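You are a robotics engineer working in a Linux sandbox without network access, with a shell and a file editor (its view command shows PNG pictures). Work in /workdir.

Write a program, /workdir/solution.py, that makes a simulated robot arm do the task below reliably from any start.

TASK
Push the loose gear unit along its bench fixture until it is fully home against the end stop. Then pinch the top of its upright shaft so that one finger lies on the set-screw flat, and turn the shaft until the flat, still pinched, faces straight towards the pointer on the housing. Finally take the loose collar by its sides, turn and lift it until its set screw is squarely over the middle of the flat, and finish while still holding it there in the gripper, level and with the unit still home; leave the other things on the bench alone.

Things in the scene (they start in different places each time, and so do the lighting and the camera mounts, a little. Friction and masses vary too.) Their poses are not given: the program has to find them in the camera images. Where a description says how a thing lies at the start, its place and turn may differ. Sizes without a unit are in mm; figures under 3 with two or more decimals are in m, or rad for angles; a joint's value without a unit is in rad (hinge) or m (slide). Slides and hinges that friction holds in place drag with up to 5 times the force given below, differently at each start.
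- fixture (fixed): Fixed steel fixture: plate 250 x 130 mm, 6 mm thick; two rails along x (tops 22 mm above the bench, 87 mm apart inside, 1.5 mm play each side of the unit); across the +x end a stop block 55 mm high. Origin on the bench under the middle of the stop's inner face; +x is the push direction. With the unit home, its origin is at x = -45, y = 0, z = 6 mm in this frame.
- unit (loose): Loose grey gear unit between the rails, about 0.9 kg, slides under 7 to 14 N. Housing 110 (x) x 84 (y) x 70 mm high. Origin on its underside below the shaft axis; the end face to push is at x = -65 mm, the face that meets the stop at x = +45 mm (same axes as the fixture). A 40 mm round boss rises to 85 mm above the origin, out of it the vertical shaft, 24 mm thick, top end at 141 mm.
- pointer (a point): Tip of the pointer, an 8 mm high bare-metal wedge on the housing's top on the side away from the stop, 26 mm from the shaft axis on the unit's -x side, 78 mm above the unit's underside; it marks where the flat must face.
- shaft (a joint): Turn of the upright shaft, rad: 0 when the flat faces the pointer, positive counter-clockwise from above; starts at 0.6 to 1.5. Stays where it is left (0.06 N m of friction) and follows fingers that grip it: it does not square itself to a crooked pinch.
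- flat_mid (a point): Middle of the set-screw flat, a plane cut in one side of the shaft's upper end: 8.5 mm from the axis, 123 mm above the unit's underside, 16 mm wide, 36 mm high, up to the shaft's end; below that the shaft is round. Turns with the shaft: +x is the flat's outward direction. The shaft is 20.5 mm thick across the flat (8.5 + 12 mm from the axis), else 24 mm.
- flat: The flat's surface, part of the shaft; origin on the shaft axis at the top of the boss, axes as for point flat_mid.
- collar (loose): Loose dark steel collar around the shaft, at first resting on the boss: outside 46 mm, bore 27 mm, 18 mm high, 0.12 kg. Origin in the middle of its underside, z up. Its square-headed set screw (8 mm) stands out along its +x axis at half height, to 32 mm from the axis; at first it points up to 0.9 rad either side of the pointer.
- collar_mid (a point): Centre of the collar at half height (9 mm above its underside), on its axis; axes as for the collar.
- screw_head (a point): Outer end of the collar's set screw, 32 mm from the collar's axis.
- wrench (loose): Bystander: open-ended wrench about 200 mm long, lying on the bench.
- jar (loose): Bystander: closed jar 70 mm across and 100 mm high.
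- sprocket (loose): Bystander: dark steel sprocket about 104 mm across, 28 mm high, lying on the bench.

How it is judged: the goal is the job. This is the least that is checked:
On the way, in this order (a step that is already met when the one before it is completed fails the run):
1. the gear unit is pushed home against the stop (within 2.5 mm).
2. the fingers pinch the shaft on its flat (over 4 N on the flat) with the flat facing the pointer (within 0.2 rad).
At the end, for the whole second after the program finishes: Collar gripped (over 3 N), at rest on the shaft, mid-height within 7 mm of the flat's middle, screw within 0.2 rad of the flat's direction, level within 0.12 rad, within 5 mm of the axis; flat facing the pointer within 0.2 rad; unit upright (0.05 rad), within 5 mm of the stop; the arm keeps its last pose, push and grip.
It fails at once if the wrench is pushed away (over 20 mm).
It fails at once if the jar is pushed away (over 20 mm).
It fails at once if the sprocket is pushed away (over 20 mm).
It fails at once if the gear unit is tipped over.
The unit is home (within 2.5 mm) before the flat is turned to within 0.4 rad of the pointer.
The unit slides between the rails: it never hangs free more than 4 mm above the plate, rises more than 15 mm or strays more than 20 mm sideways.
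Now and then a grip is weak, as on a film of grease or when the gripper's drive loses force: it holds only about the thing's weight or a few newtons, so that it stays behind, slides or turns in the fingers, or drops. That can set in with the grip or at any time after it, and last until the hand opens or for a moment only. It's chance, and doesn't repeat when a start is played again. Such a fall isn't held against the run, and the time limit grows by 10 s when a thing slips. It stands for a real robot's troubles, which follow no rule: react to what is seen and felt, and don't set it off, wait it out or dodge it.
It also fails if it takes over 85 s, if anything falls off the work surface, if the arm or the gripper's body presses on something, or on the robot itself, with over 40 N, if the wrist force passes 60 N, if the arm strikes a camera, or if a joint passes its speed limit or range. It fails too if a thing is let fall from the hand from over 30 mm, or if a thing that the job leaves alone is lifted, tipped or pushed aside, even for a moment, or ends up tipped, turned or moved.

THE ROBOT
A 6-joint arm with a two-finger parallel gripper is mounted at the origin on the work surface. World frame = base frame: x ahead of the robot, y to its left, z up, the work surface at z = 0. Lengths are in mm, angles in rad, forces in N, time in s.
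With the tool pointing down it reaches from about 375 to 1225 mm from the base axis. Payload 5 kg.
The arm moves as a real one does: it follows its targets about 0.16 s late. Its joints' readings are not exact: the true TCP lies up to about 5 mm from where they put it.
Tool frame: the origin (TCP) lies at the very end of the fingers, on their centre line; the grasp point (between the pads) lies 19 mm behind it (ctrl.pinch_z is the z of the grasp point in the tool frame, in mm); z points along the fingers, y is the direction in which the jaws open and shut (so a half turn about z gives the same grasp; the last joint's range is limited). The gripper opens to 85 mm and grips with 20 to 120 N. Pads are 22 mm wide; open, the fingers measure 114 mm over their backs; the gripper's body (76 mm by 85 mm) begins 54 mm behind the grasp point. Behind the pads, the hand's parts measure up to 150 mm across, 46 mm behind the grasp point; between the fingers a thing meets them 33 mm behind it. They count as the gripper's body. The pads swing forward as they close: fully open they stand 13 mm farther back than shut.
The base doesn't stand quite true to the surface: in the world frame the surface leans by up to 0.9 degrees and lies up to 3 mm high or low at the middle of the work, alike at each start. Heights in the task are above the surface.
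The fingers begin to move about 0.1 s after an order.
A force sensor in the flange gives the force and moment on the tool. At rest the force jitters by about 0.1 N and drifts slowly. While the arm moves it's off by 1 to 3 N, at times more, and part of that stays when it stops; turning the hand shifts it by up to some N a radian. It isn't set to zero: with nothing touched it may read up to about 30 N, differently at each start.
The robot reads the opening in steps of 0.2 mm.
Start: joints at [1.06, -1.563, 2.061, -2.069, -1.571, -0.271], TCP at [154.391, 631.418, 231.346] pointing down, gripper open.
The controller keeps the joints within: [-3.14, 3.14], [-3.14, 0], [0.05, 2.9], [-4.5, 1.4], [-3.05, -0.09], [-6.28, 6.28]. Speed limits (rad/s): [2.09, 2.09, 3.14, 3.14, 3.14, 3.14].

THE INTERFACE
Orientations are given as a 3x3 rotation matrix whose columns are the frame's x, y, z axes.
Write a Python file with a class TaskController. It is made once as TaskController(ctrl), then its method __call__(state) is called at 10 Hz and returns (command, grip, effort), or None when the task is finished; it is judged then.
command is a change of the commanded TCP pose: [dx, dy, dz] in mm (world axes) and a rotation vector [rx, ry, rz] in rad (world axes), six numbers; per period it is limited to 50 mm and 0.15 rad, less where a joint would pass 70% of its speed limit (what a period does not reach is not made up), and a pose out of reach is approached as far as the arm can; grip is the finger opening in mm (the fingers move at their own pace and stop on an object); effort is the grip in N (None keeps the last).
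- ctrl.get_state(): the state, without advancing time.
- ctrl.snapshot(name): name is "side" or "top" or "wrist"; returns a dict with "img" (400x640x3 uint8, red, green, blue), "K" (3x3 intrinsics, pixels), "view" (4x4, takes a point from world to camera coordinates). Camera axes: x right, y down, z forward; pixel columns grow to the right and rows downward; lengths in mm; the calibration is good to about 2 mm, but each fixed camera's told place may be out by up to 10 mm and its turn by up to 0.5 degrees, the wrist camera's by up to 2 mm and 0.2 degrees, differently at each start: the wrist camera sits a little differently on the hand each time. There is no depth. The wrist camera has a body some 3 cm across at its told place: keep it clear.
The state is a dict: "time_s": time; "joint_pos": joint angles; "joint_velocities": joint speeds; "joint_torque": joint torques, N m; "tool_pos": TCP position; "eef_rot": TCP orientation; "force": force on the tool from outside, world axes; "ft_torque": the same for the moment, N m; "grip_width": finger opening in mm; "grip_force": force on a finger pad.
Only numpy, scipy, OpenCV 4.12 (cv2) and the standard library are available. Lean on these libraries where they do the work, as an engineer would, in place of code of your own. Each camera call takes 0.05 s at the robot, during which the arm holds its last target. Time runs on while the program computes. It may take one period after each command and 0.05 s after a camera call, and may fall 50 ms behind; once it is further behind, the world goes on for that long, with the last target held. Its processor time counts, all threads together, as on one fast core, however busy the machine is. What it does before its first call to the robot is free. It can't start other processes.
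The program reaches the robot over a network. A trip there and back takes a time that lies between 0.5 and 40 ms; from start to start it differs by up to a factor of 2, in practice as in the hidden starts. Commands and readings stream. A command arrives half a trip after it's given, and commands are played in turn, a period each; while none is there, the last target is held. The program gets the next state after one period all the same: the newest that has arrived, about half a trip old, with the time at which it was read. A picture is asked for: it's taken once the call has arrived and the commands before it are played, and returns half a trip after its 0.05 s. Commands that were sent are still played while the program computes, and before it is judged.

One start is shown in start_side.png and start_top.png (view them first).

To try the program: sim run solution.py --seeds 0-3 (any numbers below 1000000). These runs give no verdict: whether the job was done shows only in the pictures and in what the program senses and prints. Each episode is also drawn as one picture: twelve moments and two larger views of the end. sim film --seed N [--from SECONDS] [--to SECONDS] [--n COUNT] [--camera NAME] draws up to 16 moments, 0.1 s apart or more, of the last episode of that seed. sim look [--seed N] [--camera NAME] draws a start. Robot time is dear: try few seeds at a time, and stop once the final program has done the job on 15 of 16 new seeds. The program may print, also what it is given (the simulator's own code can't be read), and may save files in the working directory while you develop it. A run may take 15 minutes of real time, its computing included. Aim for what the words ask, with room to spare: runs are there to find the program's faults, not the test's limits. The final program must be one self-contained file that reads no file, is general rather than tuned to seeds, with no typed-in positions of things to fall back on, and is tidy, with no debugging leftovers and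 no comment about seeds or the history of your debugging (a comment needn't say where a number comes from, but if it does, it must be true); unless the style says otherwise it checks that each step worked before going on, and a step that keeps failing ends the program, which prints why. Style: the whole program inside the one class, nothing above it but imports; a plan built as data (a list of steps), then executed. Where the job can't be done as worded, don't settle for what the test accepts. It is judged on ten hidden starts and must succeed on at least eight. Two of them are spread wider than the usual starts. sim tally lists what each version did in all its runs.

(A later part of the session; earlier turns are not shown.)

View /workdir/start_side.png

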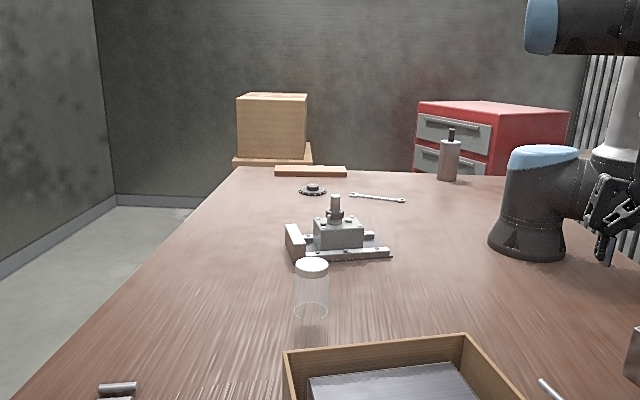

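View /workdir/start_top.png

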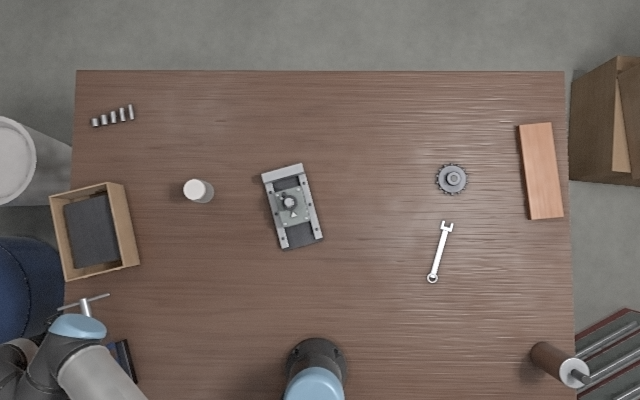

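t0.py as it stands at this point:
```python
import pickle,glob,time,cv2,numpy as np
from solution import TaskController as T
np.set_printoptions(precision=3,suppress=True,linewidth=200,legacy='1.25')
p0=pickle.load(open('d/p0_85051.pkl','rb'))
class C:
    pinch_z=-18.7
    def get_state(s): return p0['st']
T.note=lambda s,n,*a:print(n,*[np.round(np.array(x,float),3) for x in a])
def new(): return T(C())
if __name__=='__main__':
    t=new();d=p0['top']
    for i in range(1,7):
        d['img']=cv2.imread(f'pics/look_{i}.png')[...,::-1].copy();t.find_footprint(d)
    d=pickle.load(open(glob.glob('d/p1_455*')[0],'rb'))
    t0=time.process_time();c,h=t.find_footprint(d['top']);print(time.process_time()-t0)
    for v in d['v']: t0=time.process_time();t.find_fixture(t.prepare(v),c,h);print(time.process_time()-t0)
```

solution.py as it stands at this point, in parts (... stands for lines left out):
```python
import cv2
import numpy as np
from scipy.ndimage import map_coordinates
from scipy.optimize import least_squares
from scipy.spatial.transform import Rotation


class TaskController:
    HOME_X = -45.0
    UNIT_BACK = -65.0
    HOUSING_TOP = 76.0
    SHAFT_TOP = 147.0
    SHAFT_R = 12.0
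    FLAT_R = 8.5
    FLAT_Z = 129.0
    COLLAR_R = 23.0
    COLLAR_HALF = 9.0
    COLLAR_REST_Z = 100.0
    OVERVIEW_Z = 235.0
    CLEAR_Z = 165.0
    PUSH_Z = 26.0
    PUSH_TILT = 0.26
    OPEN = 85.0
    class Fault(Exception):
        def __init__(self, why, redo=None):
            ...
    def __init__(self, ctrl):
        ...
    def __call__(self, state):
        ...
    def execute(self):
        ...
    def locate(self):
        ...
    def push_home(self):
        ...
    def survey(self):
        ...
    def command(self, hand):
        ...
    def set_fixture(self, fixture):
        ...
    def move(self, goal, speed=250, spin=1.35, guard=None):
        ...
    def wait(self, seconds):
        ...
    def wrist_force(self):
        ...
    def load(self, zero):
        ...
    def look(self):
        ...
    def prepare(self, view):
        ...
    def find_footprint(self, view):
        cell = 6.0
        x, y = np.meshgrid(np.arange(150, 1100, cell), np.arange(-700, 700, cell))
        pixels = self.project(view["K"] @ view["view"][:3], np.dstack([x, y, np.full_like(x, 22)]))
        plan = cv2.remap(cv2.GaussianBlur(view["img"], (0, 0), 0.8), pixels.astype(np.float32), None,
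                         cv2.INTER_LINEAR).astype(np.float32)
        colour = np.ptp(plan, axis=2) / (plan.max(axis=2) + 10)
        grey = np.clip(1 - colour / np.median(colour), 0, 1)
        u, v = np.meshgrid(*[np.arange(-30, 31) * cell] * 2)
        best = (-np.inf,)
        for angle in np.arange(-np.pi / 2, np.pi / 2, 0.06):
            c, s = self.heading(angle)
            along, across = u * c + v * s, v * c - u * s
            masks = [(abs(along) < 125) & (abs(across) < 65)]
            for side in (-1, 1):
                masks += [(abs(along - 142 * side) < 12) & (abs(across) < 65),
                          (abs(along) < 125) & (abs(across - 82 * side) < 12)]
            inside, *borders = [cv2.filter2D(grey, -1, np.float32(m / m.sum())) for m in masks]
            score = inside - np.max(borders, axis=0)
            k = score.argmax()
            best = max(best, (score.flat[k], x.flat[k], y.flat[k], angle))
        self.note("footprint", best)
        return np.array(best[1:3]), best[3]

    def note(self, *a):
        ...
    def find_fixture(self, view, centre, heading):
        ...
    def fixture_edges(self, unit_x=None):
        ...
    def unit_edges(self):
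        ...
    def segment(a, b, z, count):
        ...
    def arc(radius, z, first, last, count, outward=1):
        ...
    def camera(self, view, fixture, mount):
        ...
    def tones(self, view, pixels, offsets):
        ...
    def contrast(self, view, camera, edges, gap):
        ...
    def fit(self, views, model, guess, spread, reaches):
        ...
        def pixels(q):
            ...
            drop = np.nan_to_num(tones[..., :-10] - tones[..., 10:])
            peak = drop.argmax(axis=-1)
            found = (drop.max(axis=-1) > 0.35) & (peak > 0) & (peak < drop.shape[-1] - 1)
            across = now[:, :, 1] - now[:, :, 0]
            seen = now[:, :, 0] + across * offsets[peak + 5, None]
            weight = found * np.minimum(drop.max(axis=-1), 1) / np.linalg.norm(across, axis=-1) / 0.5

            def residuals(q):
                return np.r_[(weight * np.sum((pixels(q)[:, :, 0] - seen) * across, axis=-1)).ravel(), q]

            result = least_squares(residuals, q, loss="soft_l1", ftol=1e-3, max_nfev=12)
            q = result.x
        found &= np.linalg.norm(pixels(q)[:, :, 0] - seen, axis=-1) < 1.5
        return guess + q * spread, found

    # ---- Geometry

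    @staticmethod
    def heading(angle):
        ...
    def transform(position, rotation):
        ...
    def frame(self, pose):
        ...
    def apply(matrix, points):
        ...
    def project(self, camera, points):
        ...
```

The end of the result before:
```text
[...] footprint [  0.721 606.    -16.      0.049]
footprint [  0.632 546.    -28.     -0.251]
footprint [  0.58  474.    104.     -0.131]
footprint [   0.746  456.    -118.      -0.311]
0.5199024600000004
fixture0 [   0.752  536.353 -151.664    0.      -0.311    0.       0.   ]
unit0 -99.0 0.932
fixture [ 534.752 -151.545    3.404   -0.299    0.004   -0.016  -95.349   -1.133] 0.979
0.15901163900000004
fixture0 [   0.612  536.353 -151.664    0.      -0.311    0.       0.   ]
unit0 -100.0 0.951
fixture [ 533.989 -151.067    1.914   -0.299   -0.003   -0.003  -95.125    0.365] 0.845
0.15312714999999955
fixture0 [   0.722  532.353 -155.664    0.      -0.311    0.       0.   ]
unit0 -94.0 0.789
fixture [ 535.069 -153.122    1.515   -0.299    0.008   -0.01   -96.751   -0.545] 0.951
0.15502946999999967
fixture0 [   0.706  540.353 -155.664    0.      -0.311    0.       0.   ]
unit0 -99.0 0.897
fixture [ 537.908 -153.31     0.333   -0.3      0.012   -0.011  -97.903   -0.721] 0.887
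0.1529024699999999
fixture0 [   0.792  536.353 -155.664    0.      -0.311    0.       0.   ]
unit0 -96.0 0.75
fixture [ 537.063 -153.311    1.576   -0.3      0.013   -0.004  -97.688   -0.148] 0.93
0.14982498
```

```bash
cd /workdir; sed -i 's/score = inside - np.max(borders, axis=0)/score = inside - (np.max(borders, axis=0) + np.mean(borders, axis=0)) \/ 2/' solution.py; cat solution.py tail.py > dev.py; sim run dev.py --seeds 3-4
```

```text
seed 3: ran (20.33 s, 0.53 s of it while the program computed)
  peaks (forces smoothed over 0.04 s; joint_speed as a share of its limit): {'wrist_N': 39.09, 'joint_speed': 0.43}
  printed:
    0.0 footprint [  0.749 582.    -28.      0.049]
    3.2 fixture0 [  0.705 674.883 -19.229   0.      0.049   0.      0.   ]
    3.2 unit0 -116.0 0.743
    3.2 fixture [ 675.542  -19.499    2.634    0.046    0.003   -0.019 -114.928   -1.579] 0.965
    /workdir/d/r_676_-19.pkl
seed 4: ran (19.55 s, 0.58 s of it while the program computed)
  peaks (forces smoothed over 0.04 s; joint_speed as a share of its limit): {'wrist_N': 48.37, 'joint_speed': 0.44}
  printed:
    0.0 footprint [  0.636 558.    -34.     -0.311]
    3.2 fixture0 [  0.696 646.353 -67.664   0.     -0.311   0.      0.   ]
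    3.2 unit0 -92.0 0.843
    3.2 fixture [649.998 -67.674  -1.821  -0.305   0.014  -0.002 -96.591   0.177] 0.931
    /workdir/d/r_650_-68.pkl
seed 3 drawn, picture: /workdir/pics/film_5_3.png
seed 4 drawn, picture: /workdir/pics/film_5_4.png
2 run
```

```bash
cd /workdir; cat > lg.py <<'E'
import sys
from t0 import *
t=new();r=pickle.load(open(sys.argv[1],'rb'));a,b=map(float,sys.argv[2:4]);z=None
for s in r['log'][::int(sys.argv[4]) if len(sys.argv)>4 else 1]:
    if a<=s['time_s']<=b:
        F=t.frame(s['fixture']);R=s['eef_rot'];f=R.T@s['force'];m=R.T@s['ft_torque']
        if z is None:z=f;zm=m
        print('%.1f'%s['time_s'],s['hand'][:4].round(2),t.apply(np.linalg.inv(F),s['tool_pos']).round(1),(F[:3,:3].T@R@(f-z)).round(1),(m-zm).round(2),s['grip_width'].__round__(1),round(s['grip_force'],1))
E
python3 lg.py d/r_650_-68.pkl 6 11.5; python3 lg.py d/r_676_-19.pkl 6.3 12
python3 -c "
import pickle,glob,cv2,numpy as np
fs=sorted(glob.glob('d/r_*'))
cv2.imwrite('m.png',cv2.resize(np.vstack([np.hstack([v['img'][50:230,230:410,::-1] for v in pickle.load(open(f,'rb'))['snaps'][2:6]]) for f in fs]),None,fx=2.5,fy=2.5,interpolation=cv2.INTER_CUBIC))"; sim film --seed 4 --from 5 --to 11 --n 6
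```

View /workdir/m.png

View /workdir/pics/film_5_4.png

```text
6.1 [-186.22    0.     26.      0.  ] [-186.3   -0.    27.4] [0. 0. 0.] [0. 0. 0.] 0.0 0.0
6.2 [-182.72    0.     26.      0.  ] [-186.3   -0.    26.4] [-0.1 -0.3 -0. ] [ 0. -0. -0.] 0.0 0.0
6.3 [-179.22    0.     26.      0.  ] [-186.2    0.    26.1] [-0.3 -0.3  0.4] [ 0.   -0.02  0.  ] 0.0 0.0
6.4 [-175.72    0.     26.      0.  ] [-185.    0.   26.] [-0.9 -1.   0.6] [-0.02 -0.03 -0.01] 0.0 0.0
6.5 [-172.22    0.     26.      0.  ] [-182.3    0.    26. ] [-1.  -0.7  0.1] [-0.01 -0.02  0.01] 0.0 0.0
6.6 [-168.72    0.     26.      0.  ] [-179.    0.   26.] [-0.8 -0.2  0.7] [-0.   -0.02  0.  ] 0.0 0.0
6.7 [-165.22    0.     26.      0.  ] [-175.6    0.    26. ] [-0.9 -0.8  0.4] [-0.02 -0.01  0.01] 0.0 0.0
6.8 [-161.72    0.     26.      0.  ] [-172.1   -0.    26. ] [-0.6 -0.  -0. ] [ 0.01 -0.01 -0.  ] 0.0 0.0
6.9 [-158.22    0.     26.      0.  ] [-168.7    0.    25.9] [-3.  -0.4  2. ] [ 0.   -0.47  0.01] 0.0 1.1
7.0 [-154.72    0.     26.      0.  ] [-165.2    0.    26. ] [-2.6 -0.6  2.5] [-0.   -0.45 -0.  ] 0.0 1.1
7.1 [-151.22    0.     26.      0.  ] [-161.7    0.    26. ] [-2.9 -0.5  2.7] [-0.01 -0.44  0.  ] -0.0 1.1
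7.2 [-147.72    0.     26.      0.  ] [-158.2    0.    26. ] [-2.7 -0.4  2.6] [ 0.01 -0.44  0.  ] -0.0 1.1
7.3 [-144.22    0.     26.      0.  ] [-154.7    0.    26. ] [-2.8 -0.1  3. ] [-0.   -0.43 -0.  ] -0.0 1.1
7.4 [-140.72    0.     26.      0.  ] [-151.2    0.    26. ] [-2.8 -0.1  2.8] [ 0.01 -0.44  0.  ] -0.0 1.2
7.5 [-137.22    0.     26.      0.  ] [-147.7    0.    26. ] [-3.1 -0.1  2.8] [-0.01 -0.43 -0.  ] -0.0 1.1
7.6 [-133.72    0.     26.      0.  ] [-144.2    0.    26. ] [-3.2 -0.1  2.9] [-0.   -0.45  0.  ] -0.0 1.2
7.7 [-130.69    0.     26.      0.  ] [-140.7    0.    26. ] [-3.1  0.1  3. ] [-0.01 -0.44  0.  ] -0.0 1.2
7.8 [-128.67    0.     26.      0.  ] [-137.2    0.    26. ] [-2.2 -0.2  2.1] [ 0.01 -0.43  0.  ] -0.0 1.1
7.9 [-127.32    0.     26.      0.  ] [-133.9    0.    26. ] [-2.4  0.1  2.5] [ 0.01 -0.4   0.  ] -0.0 1.1
8.0 [-126.43    0.     26.      0.  ] [-131.1    0.    26. ] [-3.4  0.3  2.7] [ 0.01 -0.41  0.01] -0.0 1.1
8.1 [-125.83    0.     26.      0.  ] [-129.    0.   26.] [-2.5  0.   2.2] [ 0.   -0.4   0.01] -0.0 1.1
8.2 [-125.43    0.     26.      0.  ] [-127.6    0.    26. ] [-2.6 -0.1  2.4] [ 0.01 -0.42  0.01] -0.0 1.1
8.3 [-125.03    0.     26.      0.  ] [-126.7    0.    26. ] [-2.7  0.5  2.4] [ 0.01 -0.43  0.01] -0.0 1.1
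8.4 [-124.63    0.     26.      0.  ] [-126.    0.   26.] [-3.3  0.4  2.6] [ 0.01 -0.43  0.  ] -0.0 1.1
8.5 [-124.23    0.     26.      0.  ] [-125.5    0.    26. ] [-3.3 -0.1  2.8] [ 0.02 -0.44  0.  ] -0.0 1.2
8.6 [-123.83    0.     26.      0.  ] [-125.1    0.    26. ] [-3.  -0.   2.4] [ 0.01 -0.43  0.01] -0.0 1.1
8.7 [-123.43    0.     26.      0.  ] [-124.7    0.    26. ] [-2.8 -0.2  2.8] [ 0.   -0.43  0.  ] -0.0 1.1
8.8 [-123.03    0.     26.      0.  ] [-124.3    0.    26. ] [-2.9 -0.3  2.4] [ 0.   -0.43  0.  ] -0.0 1.1
8.9 [-122.63    0.     26.      0.  ] [-123.9    0.    26. ] [-2.8 -0.7  2.4] [-0.01 -0.44 -0.  ] -0.0 1.1
9.0 [-122.23    0.     26.      0.  ] [-123.5    0.    26. ] [-2.7 -0.5  2.8] [-0.01 -0.44 -0.01] -0.0 1.1
9.1 [-121.83    0.     26.      0.  ] [-123.1    0.    26. ] [-3.  -0.4  2.8] [-0.01 -0.44 -0.  ] -0.0 1.1
9.2 [-121.43    0.     26.      0.  ] [-122.7    0.    26. ] [-3.1 -0.4  2.9] [-0.   -0.43 -0.  ] -0.0 1.1
9.3 [-121.03    0.     26.      0.  ] [-122.3    0.    26. ] [-3.  -0.4  3.2] [-0.   -0.44 -0.  ] -0.0 1.1
9.4 [-120.63    0.     26.      0.  ] [-121.9    0.    26. ] [-2.7 -0.4  3.1] [-0.01 -0.44  0.  ] -0.0 1.1
9.5 [-120.23    0.     26.      0.  ] [-121.5    0.    26. ] [-3.2 -0.8  3.1] [-0.   -0.44 -0.01] -0.0 1.1
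9.6 [-119.83    0.     26.      0.  ] [-121.2    0.    25.9] [-6.1 -1.   5.3] [-0.1  -1.05  0.  ] -0.0 2.6
9.7 [-119.43    0.     26.      0.  ] [-120.9   -0.    25.9] [-10.3  -2.2   9.9] [-0.46 -1.98  0.01] -0.0 5.0
9.8 [-119.03    0.     26.      0.  ] [-120.8   -0.    25.8] [-16.7  -2.9  15.4] [-0.62 -3.15  0.  ] -0.0 8.0
9.9 [-118.63    0.     26.      0.  ] [-120.6   -0.    25.7] [-22.9  -3.6  22.3] [-0.81 -4.4   0.01] -0.0 11.3
10.0 [-121.63    0.     26.      0.  ] [-120.5   -0.    25.6] [-30.1  -4.3  29.3] [-0.99 -5.73  0.01] -0.0 14.7
10.1 [-124.63    0.     26.      0.  ] [-120.3    0.    25.6] [-36.1  -4.5  35.6] [-1.15 -6.84  0.01] -0.0 17.7
10.2 [-127.63    0.     26.      0.  ] [-120.8   -0.1   25.8] [-14.9  -3.2  15.6] [-0.79 -2.7   0.02] -0.0 7.2
10.3 [-130.63    0.     26.      0.  ] [-122.2    0.    26. ] [-0.2 -0.6  0.5] [-0.01  0.03 -0.  ] 0.0 0.0
10.4 [-130.63    0.     31.79    0.  ] [-124.8   -0.    26. ] [ 0.1 -0.5 -0.2] [-0.01  0.   -0.  ] 0.0 0.0
10.5 [-130.63    0.     43.38    0.  ] [-127.7   -0.    26.1] [-0.5 -0.6  0. ] [-0.01 -0.02 -0.01] 0.0 0.0
10.6 [-130.63    0.     60.75    0.  ] [-129.8    0.    28.1] [ 0.3 -0.4 -1.1] [ 0.   -0.04  0.  ] 0.0 0.0
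10.7 [-130.63    0.     83.92    0.  ] [-130.4   -0.    34.6] [-0.4 -0.5 -1.1] [ 0.   -0.04  0.  ] 0.0 0.0
10.8 [-130.63    0.    107.08    0.  ] [-130.5    0.    46.5] [-0.3 -0.9 -1.5] [ 0.   -0.05 -0.  ] 0.0 0.0
10.9 [-130.63    0.    130.25    0.  ] [-130.3   -0.    63.9] [-0.3 -0.1 -0.8] [ 0.01 -0.02  0.  ] 0.0 0.0
11.0 [-130.63    0.    147.62    0.  ] [-130.    -0.1   85.2] [ 0.4 -0.3  0. ] [ 0.01  0.01 -0.  ] 0.0 0.0
11.1 [-130.63    0.    159.21    0.  ] [-129.8   -0.1  107.7] [-0.9  0.6  0.5] [-0.    0.01 -0.01] 0.0 0.0
11.2 [-130.63    0.    165.      0.  ] [-129.8   -0.1  128.7] [-0.3 -0.5  1. ] [0.01 0.03 0.  ] 0.0 0.0
11.3 [-126.8    0.   165.     0. ] [-129.9   -0.   145.4] [-0.6 -0.   1. ] [0.01 0.02 0.  ] 0.0 0.0
11.4 [-119.14    0.    165.      0.  ] [-130.1   -0.   156.7] [-1.4 -0.6  0.8] [-0.   -0.05 -0.  ] 0.0 0.0
11.5 [-111.49    0.    165.      0.  ] [-129.     0.   162.1] [-1.3 -0.2  0.3] [ 0.  -0.1  0. ] 7.2 0.0
6.4 [-197.56    0.     26.      0.  ] [-204.5    0.1   26.1] [0. 0. 0.] [0. 0. 0.] 0.0 0.0
6.5 [-194.06    0.     26.      0.  ] [-203.1    0.    26. ] [-0.4  0.   0. ] [-0.    0.01  0.  ] 0.0 0.0
6.6 [-190.56    0.     26.      0.  ] [-200.3    0.    26. ] [-0.5  0.4 -0.2] [-0.    0.01  0.  ] 0.0 0.0
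6.7 [-187.06    0.     26.      0.  ] [-197.1   -0.    26. ] [-0.8  0.5 -0.4] [-0.01  0.03  0.01] 0.0 0.0
6.8 [-183.56    0.     26.      0.  ] [-193.6   -0.    26. ] [-0.1 -0.2 -0.7] [-0.01  0.03  0.  ] 0.0 0.0
6.9 [-180.06    0.     26.      0.  ] [-190.3    0.    25.9] [-3.3 -0.2  0.5] [-0.01 -0.6   0.  ] 0.0 1.4
7.0 [-176.56    0.     26.      0.  ] [-186.8    0.    25.9] [-2.6  0.2  0.4] [-0.02 -0.48  0.01] 0.0 1.1
7.1 [-173.06    0.     26.      0.  ] [-183.3    0.    25.9] [-2.5 -0.4  0.4] [-0.01 -0.49  0.  ] 0.0 1.1
7.2 [-169.56    0.     26.      0.  ] [-179.8    0.    25.9] [-2.5  0.   0. ] [-0.01 -0.49 -0.  ] 0.0 1.1
7.3 [-166.06    0.     26.      0.  ] [-176.3    0.    25.9] [-2.4 -0.7  0.2] [-0.02 -0.49  0.  ] 0.0 1.1
7.4 [-162.56    0.     26.      0.  ] [-172.8    0.    25.9] [-2.8 -0.1 -0.2] [-0.01 -0.5   0.  ] 0.0 1.1
7.5 [-159.06    0.     26.      0.  ] [-169.3    0.    25.9] [-2.8 -0.3 -0.4] [-0.01 -0.51  0.01] 0.0 1.1
7.6 [-155.56    0.     26.      0.  ] [-165.8    0.    25.9] [-2.3 -0.6 -0.4] [-0.01 -0.51  0.01] 0.0 1.1
7.7 [-152.06    0.     26.      0.  ] [-162.3    0.    25.9] [-2.8  0.2  0.1] [-0.02 -0.5   0.01] 0.0 1.1
7.8 [-148.56    0.     26.      0.  ] [-158.8    0.    25.9] [-2.6 -0.4 -0.6] [ 0.   -0.51 -0.  ] 0.0 1.0
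7.9 [-145.06    0.     26.      0.  ] [-155.3    0.1   25.9] [-2.4 -0.4 -0.1] [-0.01 -0.52  0.01] 0.0 1.0
8.0 [-141.56    0.     26.      0.  ] [-151.9    0.1   25.9] [-2.8 -0.  -0.7] [-0.01 -0.52 -0.  ] 0.0 1.0
8.1 [-138.06    0.     26.      0.  ] [-148.4    0.1   25.9] [-2.3 -0.3 -0.8] [-0.01 -0.52  0.  ] 0.0 1.0
8.2 [-134.56    0.     26.      0.  ] [-144.9    0.1   25.9] [-2.4 -0.9 -1. ] [-0.01 -0.53  0.  ] 0.0 1.0
8.3 [-131.25    0.     26.      0.  ] [-141.4    0.1   25.9] [-2.3  0.2 -0.7] [-0.   -0.53  0.01] 0.0 1.0
8.4 [-129.04    0.     26.      0.  ] [-137.9    0.1   25.9] [-2.6 -0.5 -0.6] [-0.01 -0.53  0.  ] 0.0 1.0
8.5 [-127.57    0.     26.      0.  ] [-134.5    0.1   25.9] [-2.2 -0.1 -1.3] [-0.01 -0.5   0.  ] 0.0 0.9
8.6 [-126.59    0.     26.      0.  ] [-131.6    0.1   25.9] [-1.9  0.1 -1.5] [-0.  -0.5 -0. ] 0.0 0.9
8.7 [-125.94    0.     26.      0.  ] [-129.4    0.1   25.8] [-2.1  0.4 -1.3] [ 0.   -0.51  0.01] 0.0 0.9
8.8 [-125.5    0.    26.     0. ] [-127.9    0.1   25.8] [-2.3  0.4 -1.2] [-0.   -0.51  0.  ] 0.0 0.9
8.9 [-125.1    0.    26.     0. ] [-126.9    0.1   25.8] [-2.5 -0.2 -1.6] [-0.01 -0.52  0.  ] 0.0 0.9
9.0 [-124.7    0.    26.     0. ] [-126.2    0.1   25.8] [-1.9 -0.1 -1.4] [-0.   -0.52  0.  ] 0.0 0.9
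9.1 [-124.3    0.    26.     0. ] [-125.7    0.1   25.8] [-2.2  0.5 -1.5] [-0.   -0.53 -0.  ] 0.0 0.9
9.2 [-123.9    0.    26.     0. ] [-125.3    0.1   25.8] [-2.3 -0.1 -1.6] [-0.01 -0.53 -0.  ] 0.0 0.9
9.3 [-123.5    0.    26.     0. ] [-124.9    0.1   25.8] [-2.3 -0.1 -1.4] [-0.   -0.54  0.01] 0.0 0.9
9.4 [-123.1    0.    26.     0. ] [-124.5    0.1   25.8] [-2.5  0.  -1.6] [-0.01 -0.53  0.01] 0.0 0.9
9.5 [-122.7    0.    26.     0. ] [-124.1    0.1   25.8] [-2.8 -0.  -1.1] [ 0.01 -0.54  0.01] 0.0 0.9
9.6 [-122.3    0.    26.     0. ] [-123.7    0.1   25.8] [-2.2  0.  -1.4] [-0.01 -0.54  0.  ] 0.0 0.9
9.7 [-121.9    0.    26.     0. ] [-123.3    0.1   25.8] [-2.5  0.2 -1.4] [-0.01 -0.53  0.01] 0.0 0.9
9.8 [-121.5    0.    26.     0. ] [-122.9    0.1   25.8] [-2.4  0.  -1.2] [-0.01 -0.54 -0.  ] 0.0 0.9
9.9 [-121.1    0.    26.     0. ] [-122.5    0.1   25.8] [-2.4 -0.2 -0.9] [ 0.01 -0.54  0.  ] 0.0 0.9
10.0 [-120.7    0.    26.     0. ] [-122.1    0.1   25.8] [-2.4 -0.3 -1.2] [ 0.   -0.54 -0.  ] 0.0 0.9
10.1 [-120.3    0.    26.     0. ] [-121.7    0.1   25.8] [-2.6  0.1 -1.5] [-0.   -0.54  0.  ] 0.0 0.9
10.2 [-119.9    0.    26.     0. ] [-121.3    0.1   25.8] [-2.3  0.1 -1.1] [-0.   -0.54 -0.  ] 0.0 0.9
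10.3 [-119.5    0.    26.     0. ] [-120.9    0.1   25.8] [-2.6 -0.2 -1. ] [-0.   -0.54  0.01] 0.0 0.9
10.4 [-119.1    0.    26.     0. ] [-120.6    0.1   25.8] [-5.2 -0.7 -0.2] [-0.15 -1.14  0.  ] 0.0 2.2
10.5 [-118.7    0.    26.     0. ] [-120.3    0.    25.7] [-9.2 -2.2  2.3] [-0.6  -1.95  0.02] 0.0 4.1
10.6 [-118.3    0.    26.     0. ] [-120.1    0.    25.6] [-13.6  -2.9   6.4] [-0.84 -3.03  0.02] 0.0 6.7
10.7 [-117.9    0.    26.     0. ] [-119.9    0.    25.6] [-20.5  -3.4  11.8] [-0.96 -4.35  0.02] 0.0 10.0
10.8 [-120.9    0.    26.     0. ] [-119.8    0.    25.5] [-27.7  -3.8  18.4] [-1.06 -5.76  0.02] 0.0 13.5
10.9 [-123.9    0.    26.     0. ] [-119.7    0.    25.4] [-32.5  -4.1  23.5] [-1.09 -6.72  0.02] 0.0 16.1
11.0 [-126.9    0.    26.     0. ] [-120.2   -0.    25.6] [-9.7 -2.9  4.9] [-0.81 -2.1   0.03] 0.0 4.8
11.1 [-129.9    0.    26.     0. ] [-121.7   -0.    26. ] [ 0.6  0.3 -1.3] [-0.01  0.06  0.  ] 0.0 0.0
11.2 [-129.9     0.     31.79    0.  ] [-124.4   -0.    26. ] [ 0.7  0.5 -0.8] [-0.    0.03 -0.  ] 0.0 0.0
11.3 [-129.9     0.     43.38    0.  ] [-127.3    0.    26.1] [ 0.1 -0.3 -2. ] [-0.01 -0.01  0.  ] 0.0 0.0
11.4 [-129.9     0.     60.75    0.  ] [-129.1    0.1   28.5] [ 0.1  0.2 -1.7] [-0.01 -0.02 -0.  ] 0.0 0.0
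11.5 [-129.9     0.     83.92    0.  ] [-129.7    0.    35.4] [-1.   0.1 -2.8] [-0.   -0.03  0.  ] 0.0 0.0
11.6 [-129.9     0.    107.08    0.  ] [-129.8   -0.    47.7] [-0.5  0.2 -1.8] [-0.01 -0.02  0.01] 0.0 0.0
11.7 [-129.9     0.    130.25    0.  ] [-129.6   -0.2   65.6] [ 0.1 -0.  -2.2] [-0.01  0.    0.  ] 0.0 0.0
11.8 [-129.9     0.    147.62    0.  ] [-129.3   -0.3   87. ] [-0.9 -0.3 -2. ] [-0.01  0.02  0.  ] 0.0 0.0
11.9 [-129.9     0.    159.21    0.  ] [-129.2   -0.3  109.6] [ 1.2  0.1 -0.5] [-0.    0.04  0.01] 0.0 0.0
12.0 [-129.9    0.   165.     0. ] [-129.2   -0.3  130.3] [ 0.5  0.5 -1.2] [-0.01  0.05  0.  ] 0.0 0.0
picture: /workdir/pics/part_0_4.png
```

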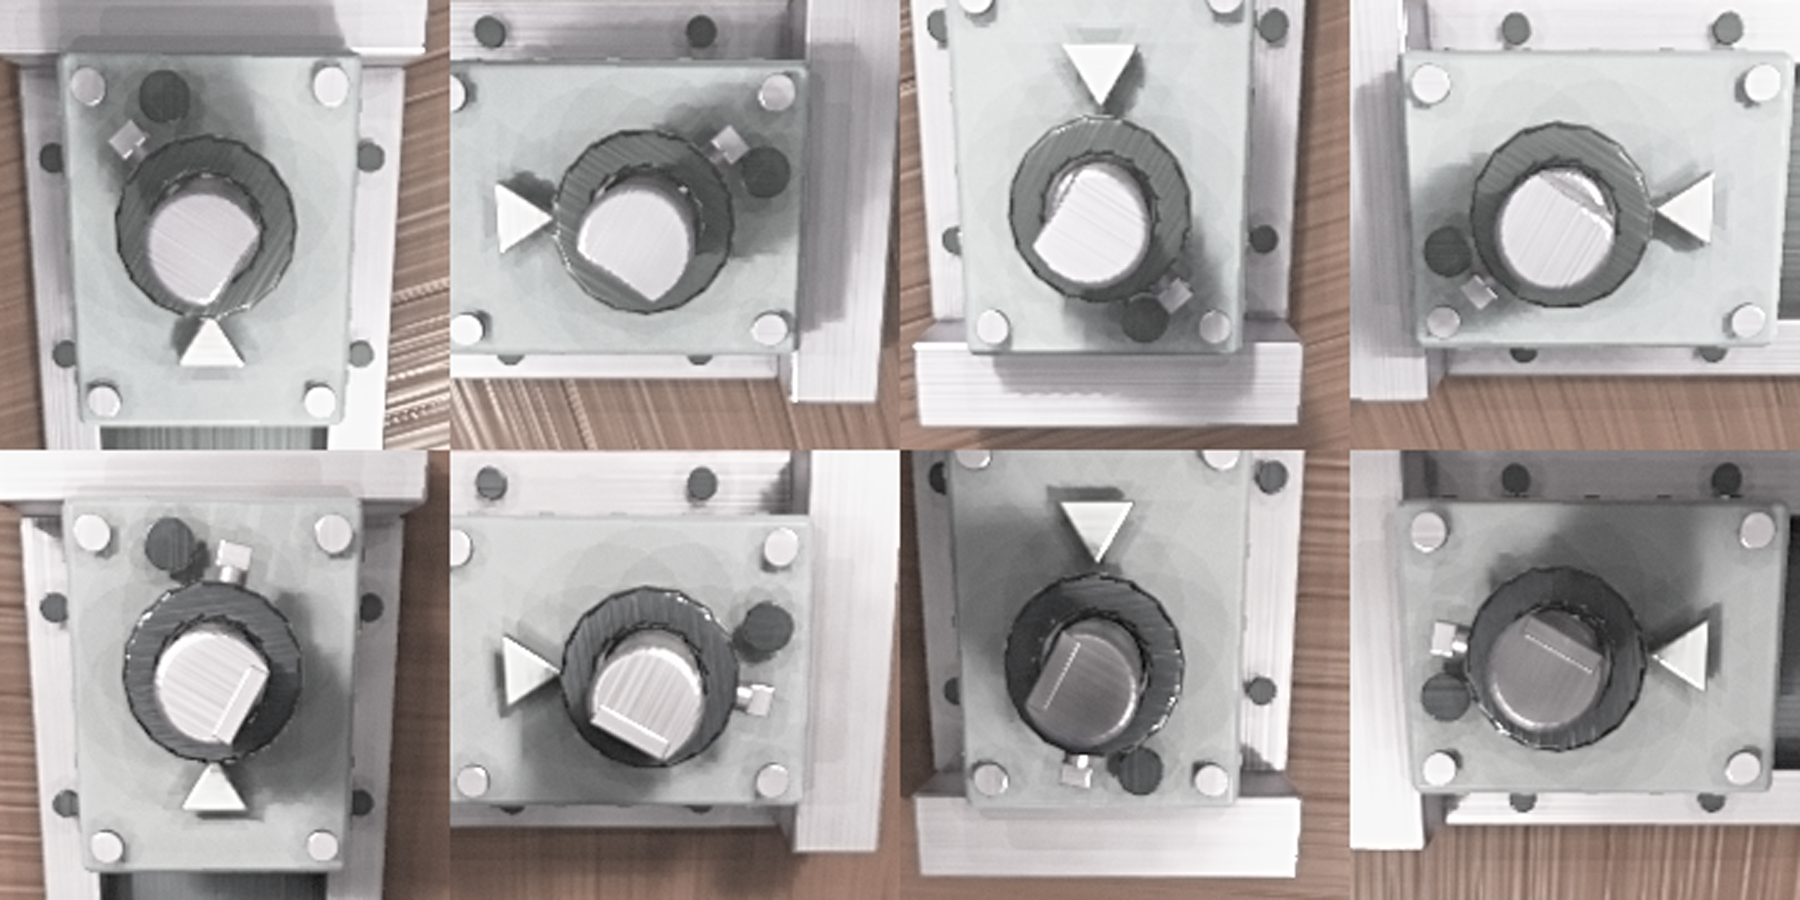

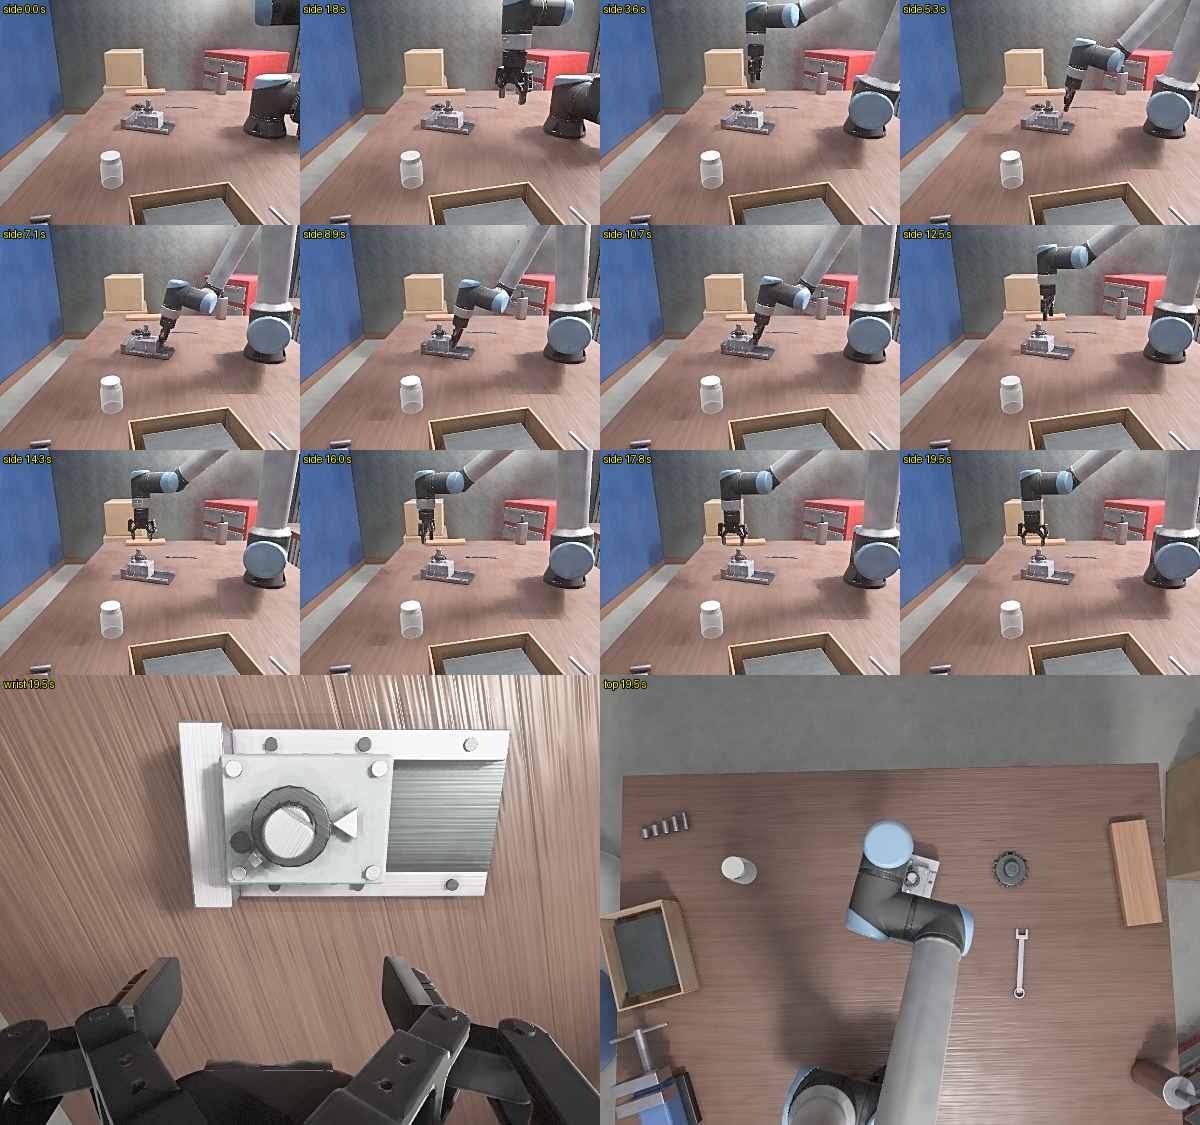

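```bash
cd /workdir; cat > t1.py <<'E'
from t0 import *
rows=[]
for f in sorted(glob.glob('d/r_*')):
    t=new();r=pickle.load(open(f,'rb'));V=[t.prepare(v) for v in r['snaps'][2:6]];fx=V[0]['fixture']
    out=t.fixture_edges(-45)
    def model(p,V):
        e=[out,t.arc(12,147,-1.2,3.2,24)+[p[11],p[12],0],t.arc(23,109,0,6.283,32,-1)+[p[13],p[14],0],t.segment((-65,32),(-65,-32),76,12)+[p[11],p[12],0]]
        return [t.camera(v,p[:6],p[6:11]) for v in V],np.vstack(e)
    for S in (V[::2],V[1::2],V[:3],V):
        t0=time.process_time()
        p,fo=t.fit(S,lambda p:model(p,S),np.r_[fx,np.zeros(5),-45,0,-45,0],[5,5,5,.05,.02,.02,1.5,1.5,.002,.002,.002,3,2,3,3],(4,2,1.2))
        print(p,fo.mean(1),time.process_time()-t0)
    cams=model(p,V)[0]
    for nm,c,rad,z,o in [('collar',p[13:15],23,109,-1)]+[('hb',p[11:13]+[x,y],5,80,1) for x in(-56,36) for y in(-33,33)]+[('rb',[x,y],4.7,25,-1) for x in(-30,-100,-180) for y in(-54.5,54.5)]:
        q,fo=t.fit(V,lambda q:(cams,t.arc(q[3],q[2],0,6.283,24,o)+[q[0],q[1],0]),[*c,z,rad],[3,3,5,2],(2,1));print(nm,q[:2]-c,q[2:],fo.mean())
    q,fo=t.fit(V,lambda q:(cams,t.arc(q[3],q[2],-1.2,3.2,24)+[q[0],q[1],0]),[*p[11:13],147,12],[3,3,5,2],(2,1));print('shaft',q,fo.mean())
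    row=[]
    for z,c in((84,p[11:13]),(104,p[13:15]),(147,p[11:13])):
        u,v=np.meshgrid(np.arange(-45,45,.2),-np.arange(-45,45,.2))
        im=np.mean([cv2.remap(w['img'],t.project(k,np.dstack([u+c[0],v+c[1],u*0+z])).astype(np.float32),None,cv2.INTER_CUBIC) for w,k in zip(V,cams)],0)[...,::-1].copy()
        if z==104: ch=np.clip(128+2000*((im[...,0]+im[...,2])/2-im[...,1])/im.mean(2),0,255)
        im[25::50,::3]=(0,255,255);im[::3,25::50]=(0,255,255)
        row.append(im)
    rows.append(np.hstack(row+[np.dstack([ch]*3)]))
cv2.imwrite('m.png',np.vstack(rows).astype(np.uint8))
E
OMP_NUM_THREADS=1 python3 t1.py
```

View /workdir/m.png

```text
[650.447 -68.384  -2.389  -0.303   0.004  -0.007   0.015  -1.436  -0.005  -0.004  -0.001 -46.488  -1.586 -46.784  -0.301] [0.875 0.738] 0.05946098
[649.832 -68.122  -1.767  -0.304   0.008   0.003  -0.799  -0.405  -0.     -0.002  -0.    -46.05   -1.047 -46.892   0.383] [0.863 0.887] 0.054588959999999964
[650.248 -68.242  -2.27   -0.303   0.003  -0.001  -0.021  -0.498  -0.001  -0.004  -0.001 -46.233  -0.954 -46.698   0.25 ] [0.857 0.845 0.702] 0.06782094999999999
[650.118 -68.076  -1.861  -0.303   0.002   0.01   -0.149  -0.723  -0.002  -0.003  -0.001 -46.058   0.435 -46.758   1.265] [0.869 0.857 0.649 0.875] 0.07557484000000003
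collar [ 0.103 -0.016] [109.521  22.617] 0.9270833333333334
hb [0.932 0.098] [81.082  4.708] 0.9895833333333334
hb [ 0.887 -0.154] [80.069  4.78 ] 0.9583333333333334
hb [-1.119  0.091] [80.76   4.715] 0.9583333333333334
hb [-1.511 -0.248] [81.055  4.644] 0.9375
rb [-0.832  0.363] [26.447  4.907] 0.75
rb [-1.057  0.467] [24.016  4.952] 0.8541666666666666
rb [-0.997  0.314] [25.758  5.136] 0.7395833333333334
rb [-0.743  0.366] [25.023  5.039] 0.875
rb [-0.252  0.619] [25.649  4.656] 0.5
rb [-1.323  0.32 ] [23.443  5.227] 0.7395833333333334
shaft [-46.339   1.124 148.154  11.205] 0.9270833333333334
[675.969 -20.02   -0.037   0.045   0.01   -0.013  -0.296  -1.194  -0.005  -0.003  -0.    -45.898  -2.097 -46.844  -0.885] [0.952 0.72 ] 0.06961202
[675.8   -20.011   0.577   0.046   0.011  -0.01   -0.456  -0.521  -0.001  -0.003  -0.    -45.642  -1.88  -46.712  -0.674] [0.869 0.875] 0.06478807999999991
[675.75  -19.973   0.084   0.046   0.011  -0.013  -0.301  -0.725  -0.002  -0.003  -0.    -45.694  -2.198 -46.731  -0.903] [0.946 0.875 0.726] 0.08243067000000004
[675.76  -20.      0.382   0.046   0.011  -0.011  -0.266  -0.633  -0.002  -0.003  -0.    -45.639  -1.923 -46.674  -0.71 ] [0.952 0.875 0.72  0.893] 0.08891684999999994
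collar [-0.193 -0.128] [108.331  22.644] 0.90625
hb [0.381 0.779] [78.346  4.535] 1.0
hb [0.626 0.937] [80.008  4.675] 1.0
hb [-1.109  1.015] [80.225  5.089] 0.59375
hb [-1.59   0.972] [80.859  4.636] 0.9895833333333334
rb [-0.863 -0.335] [24.443  4.629] 0.71875
rb [-1.213 -0.191] [26.561  5.016] 0.8854166666666666
rb [-1.327 -0.377] [22.978  4.97 ] 0.6666666666666666
rb [-1.203 -0.162] [24.916  5.177] 0.875
rb [-2.149 -0.526] [21.245  5.398] 0.75
rb [-1.78  0.18] [22.9    5.408] 0.7291666666666666
shaft [-45.802  -1.331 147.909  11.31 ] 0.9583333333333334
```

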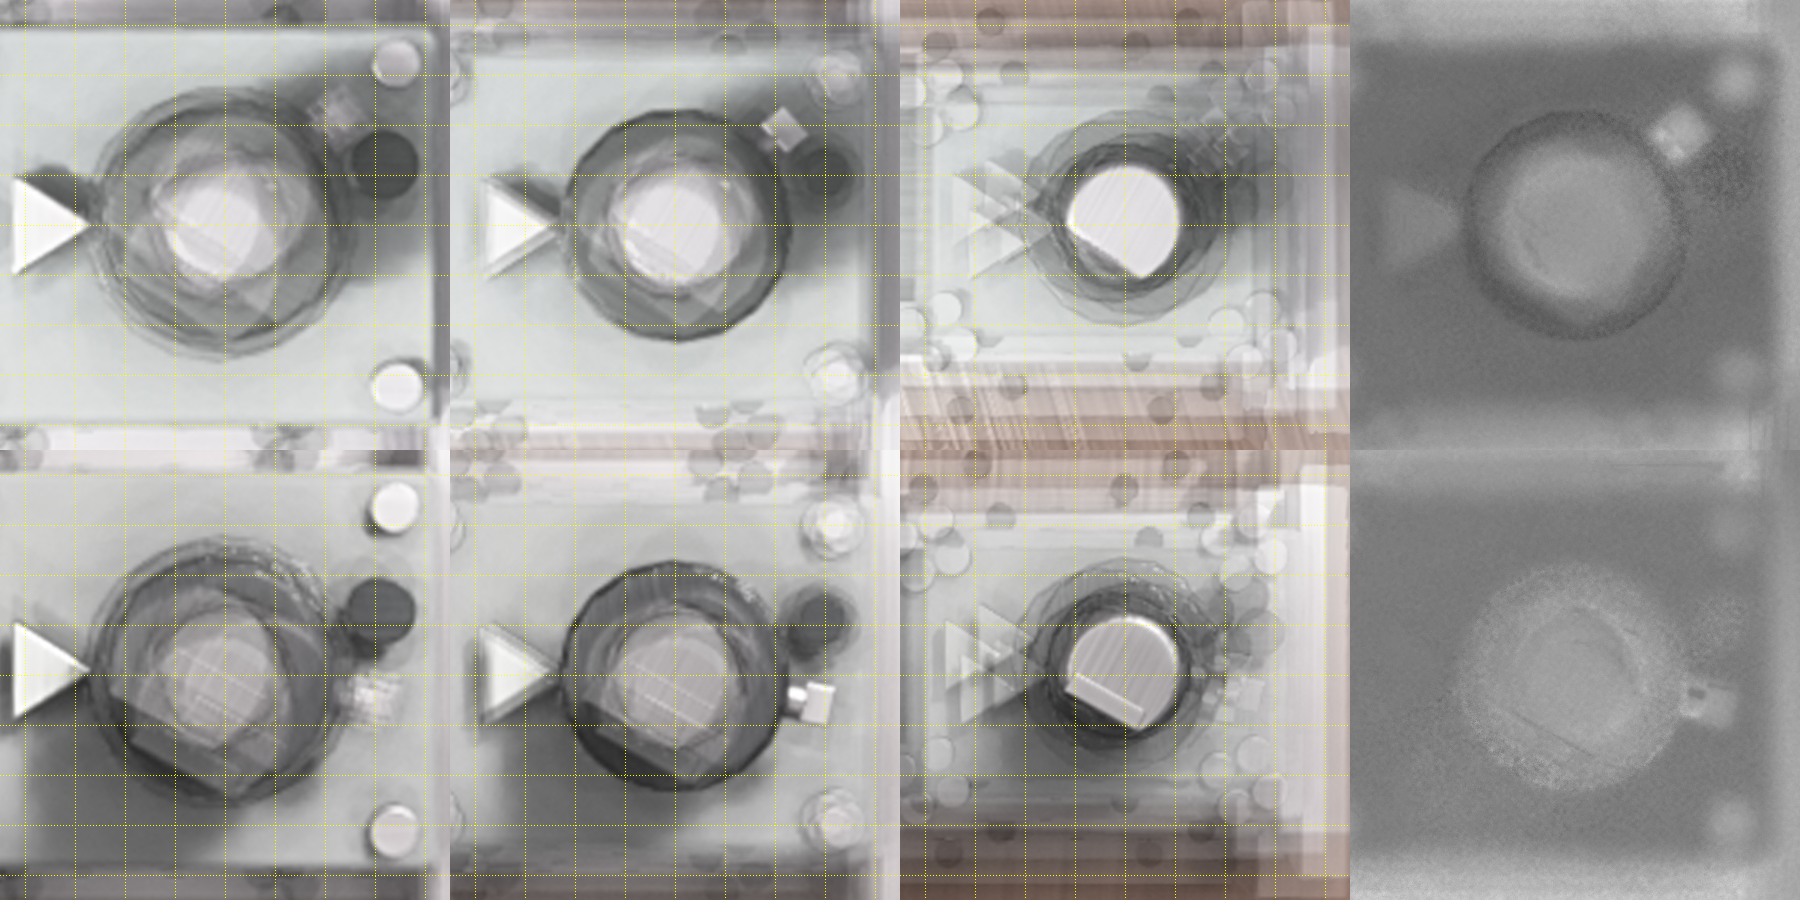

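```bash
cd /workdir; python3 - <<'E'
s=open('solution.py').read()
a=s.index("            def residuals(q):");b=s.index("        found &=")
s=s[:a]+'''            def residuals(q):
                return np.r_[(weight * np.sum((pixels(q)[:, :, 0] - seen) * across, axis=-1)).ravel(), q]

            base, slope = residuals(q), approx_fprime(q, residuals, 1e-4)
            q += least_squares(lambda step: base + slope @ step, np.zeros_like(q), lambda step: slope.copy(),
                               loss="soft_l1", ftol=1e-5).x
'''+s[b:]
s=s.replace("import least_squares","import approx_fprime, least_squares")
open('solution.py','w').write(s)
E
cat > t1.py <<'E'
from t0 import *
for f in sorted(glob.glob('d/r_*'))+glob.glob('d/p1*'):
    t=new();r=pickle.load(open(f,'rb'))
    if 'v' in r: V=[t.prepare(v) for v in r['v']];fx=np.array([535.7,-152.5,1.5,-.3,0,0]);ux=-96.5;fl=3.83
    else: V=[t.prepare(v) for v in r['snaps'][2:6]];fx=V[0]['fixture']*[1,1,1,1,0,0];ux=-45;fl=4.15
    def model(p,V):
        so,re,w,wi,sw,df,k1,sr=p[17:]
        e=[t.segment((so,-62),(so,62),55,16)]
        for s in(-1,1):
            e.append(np.vstack([t.segment((-5,w),(-205,w),22,24),t.segment((25,sw),(3,sw),55,4),t.segment((re,62),(re,46),22,5),t.segment((-205,wi),(ux-85,wi),22,8)]+[t.arc(5,25,0,6.283,10,-1)+[x,54.5,0] for x in(-30,-100,-180)])*[1,s,1])
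        u=[t.arc(4.7,80.5,0,6.283,10)+[x,y,0] for x in(-55,35) for y in(-33,33)]+[t.segment((-27.6,1),(-40.4,9),84,6),t.segment((-42,8),(-42,-8),84,6),t.segment((-40.4,-9),(-27.6,-1),84,6)]
        e.append(t.apply(t.frame([p[11],p[12],0,p[15],0,0]),np.vstack(u)))
        e.append(t.apply(t.frame([p[11],p[12],0,p[16],0,0]),np.vstack([t.arc(sr,147,.85,5.43,24),t.segment((8.5,-7),(8.5,7),147,12)])))
        e.append(t.arc(22.7,109,0,6.283,32,-1)+[p[13],p[14],0])
        t.k=(df,k1)
        return [t.camera(v,p[:6],p[6:11]) for v in V],np.vstack(e)
    def proj(c,P):
        uv=T.project(t,c,P);c0=V[0]['K'][:2,2];n=(uv-c0)/316.5
        return c0+316.5*n*(1+t.k[0]+t.k[1]*(n**2).sum(-1,keepdims=True))
    t.project=proj
    for S,fr in ((V,1),(V,1e-4),(V[::2],1e-4),(V[1::2],1e-4)):
        t0=time.process_time()
        p,fo=t.fit(S,lambda p:model(p,S),np.r_[fx,np.zeros(5),ux,0,ux,0,0,fl,29,-210,65,43.5,65,0,0,11.4],[5,5,5,.05,.02,.02,1.5,1.5,.002,.002,.002,3,2,3,3,.03,.2,2,2,1,1,1,.02*fr,.05*fr,1],(4,2,1.2,1.2))
        print(p[:17],'\n     ',p[17:],fo.mean(1),time.process_time()-t0)
E
OMP_NUM_THREADS=1 python3 t1.py
```

```text
[649.065 -67.885  -2.919  -0.303   0.01   -0.005  -0.782  -0.457  -0.001  -0.001  -0.    -45.521  -0.759 -45.92   -0.402  -0.      4.202] 
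      [  29.134 -210.589   65.276   43.996   64.208    0.003   -0.004   11.116] [0.944 0.923 0.718 0.912] 0.13705722000000004
[649.097 -67.888  -2.309  -0.303   0.009  -0.005  -0.736  -0.637  -0.001  -0.001  -0.    -45.501  -0.765 -45.898  -0.427  -0.      4.178] 
      [  29.119 -210.524   65.288   43.996   64.185    0.      -0.      11.155] [0.933 0.93  0.708 0.901] 0.13089886000000006
[649.123 -67.863  -2.063  -0.303   0.008  -0.004  -0.499  -0.623  -0.001  -0.002  -0.    -45.448  -0.692 -45.803  -0.201  -0.      4.218] 
      [  29.044 -210.857   65.326   43.899   64.162    0.      -0.      11.172] [0.944 0.729] 0.10178794000000002
[649.048 -67.936  -2.575  -0.304   0.012  -0.007  -0.998  -0.566  -0.001  -0.001  -0.    -45.6    -0.906 -46.084  -0.663   0.      4.12 ] 
      [  29.213 -210.422   65.239   44.027   64.218    0.      -0.      10.968] [0.94  0.912] 0.10305459000000006
[674.648 -19.888  -0.629   0.046   0.012  -0.001  -0.546  -0.104  -0.001  -0.002  -0.    -45.058  -0.298 -45.82    0.066  -0.001   4.204] 
      [  29.385 -209.613   65.332   44.068   64.501    0.002   -0.004   11.493] [0.958 0.919 0.743 0.937] 0.13014439
[674.666 -19.886  -0.283   0.046   0.012  -0.001  -0.549  -0.255  -0.001  -0.002  -0.    -45.039  -0.313 -45.804   0.048  -0.001   4.204] 
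      [  29.377 -209.544   65.336   44.069   64.499    0.      -0.      11.486] [0.958 0.919 0.746 0.937] 0.13028225999999998
[674.567 -19.831  -0.511   0.046   0.013  -0.     -0.379  -0.254  -0.001  -0.003  -0.    -45.112  -0.299 -45.889   0.13   -0.002   4.195] 
      [  29.406 -209.479   65.356   43.942   64.556   -0.      -0.      11.547] [0.961 0.743] 0.1020899099999999
[674.762 -19.94   -0.058   0.046   0.01   -0.002  -0.847  -0.313  -0.001  -0.001  -0.    -45.006  -0.322 -45.731   0.     -0.001   4.212] 
      [  29.369 -209.646   65.329   44.122   64.404    0.      -0.      11.421] [0.915 0.937] 0.10162857999999986
[ 535.234 -151.43    -2.842   -0.292    0.012   -0.008   -0.589    2.114   -0.      -0.001    0.007  -95.99     0.126  -96.667   -0.38     0.001    3.794] 
      [  29.679 -209.834   65.512   43.654   64.655    0.009   -0.003   11.604] [0.926 0.87  0.919 0.898 0.905] 0.14202714000000016
[ 535.246 -151.438   -0.468   -0.292    0.012   -0.008   -0.537    1.511   -0.      -0.001    0.007  -95.952    0.111  -96.628   -0.398    0.001    3.794] 
      [  29.743 -209.95    65.592   43.686   64.693    0.      -0.      11.573] [0.93  0.866 0.919 0.901 0.905] 0.14100860999999987
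[ 535.068 -151.964   -0.087   -0.297    0.011   -0.007   -0.644    1.104   -0.001    0.       0.002  -95.842    0.176  -96.566   -0.276    0.001    3.799] 
      [  29.567 -209.847   65.536   43.593   64.597    0.      -0.      11.533] [0.933 0.926 0.908] 0.1150850189999999
[ 535.081 -151.973   -0.87    -0.299    0.014   -0.009   -0.586    1.799    0.001    0.001    0.     -96.153    0.005  -96.764   -0.557    0.001    3.786] 
      [  30.189 -210.17    65.674   43.779   64.79     0.      -0.      11.591] [0.866 0.898] 0.10356831
```

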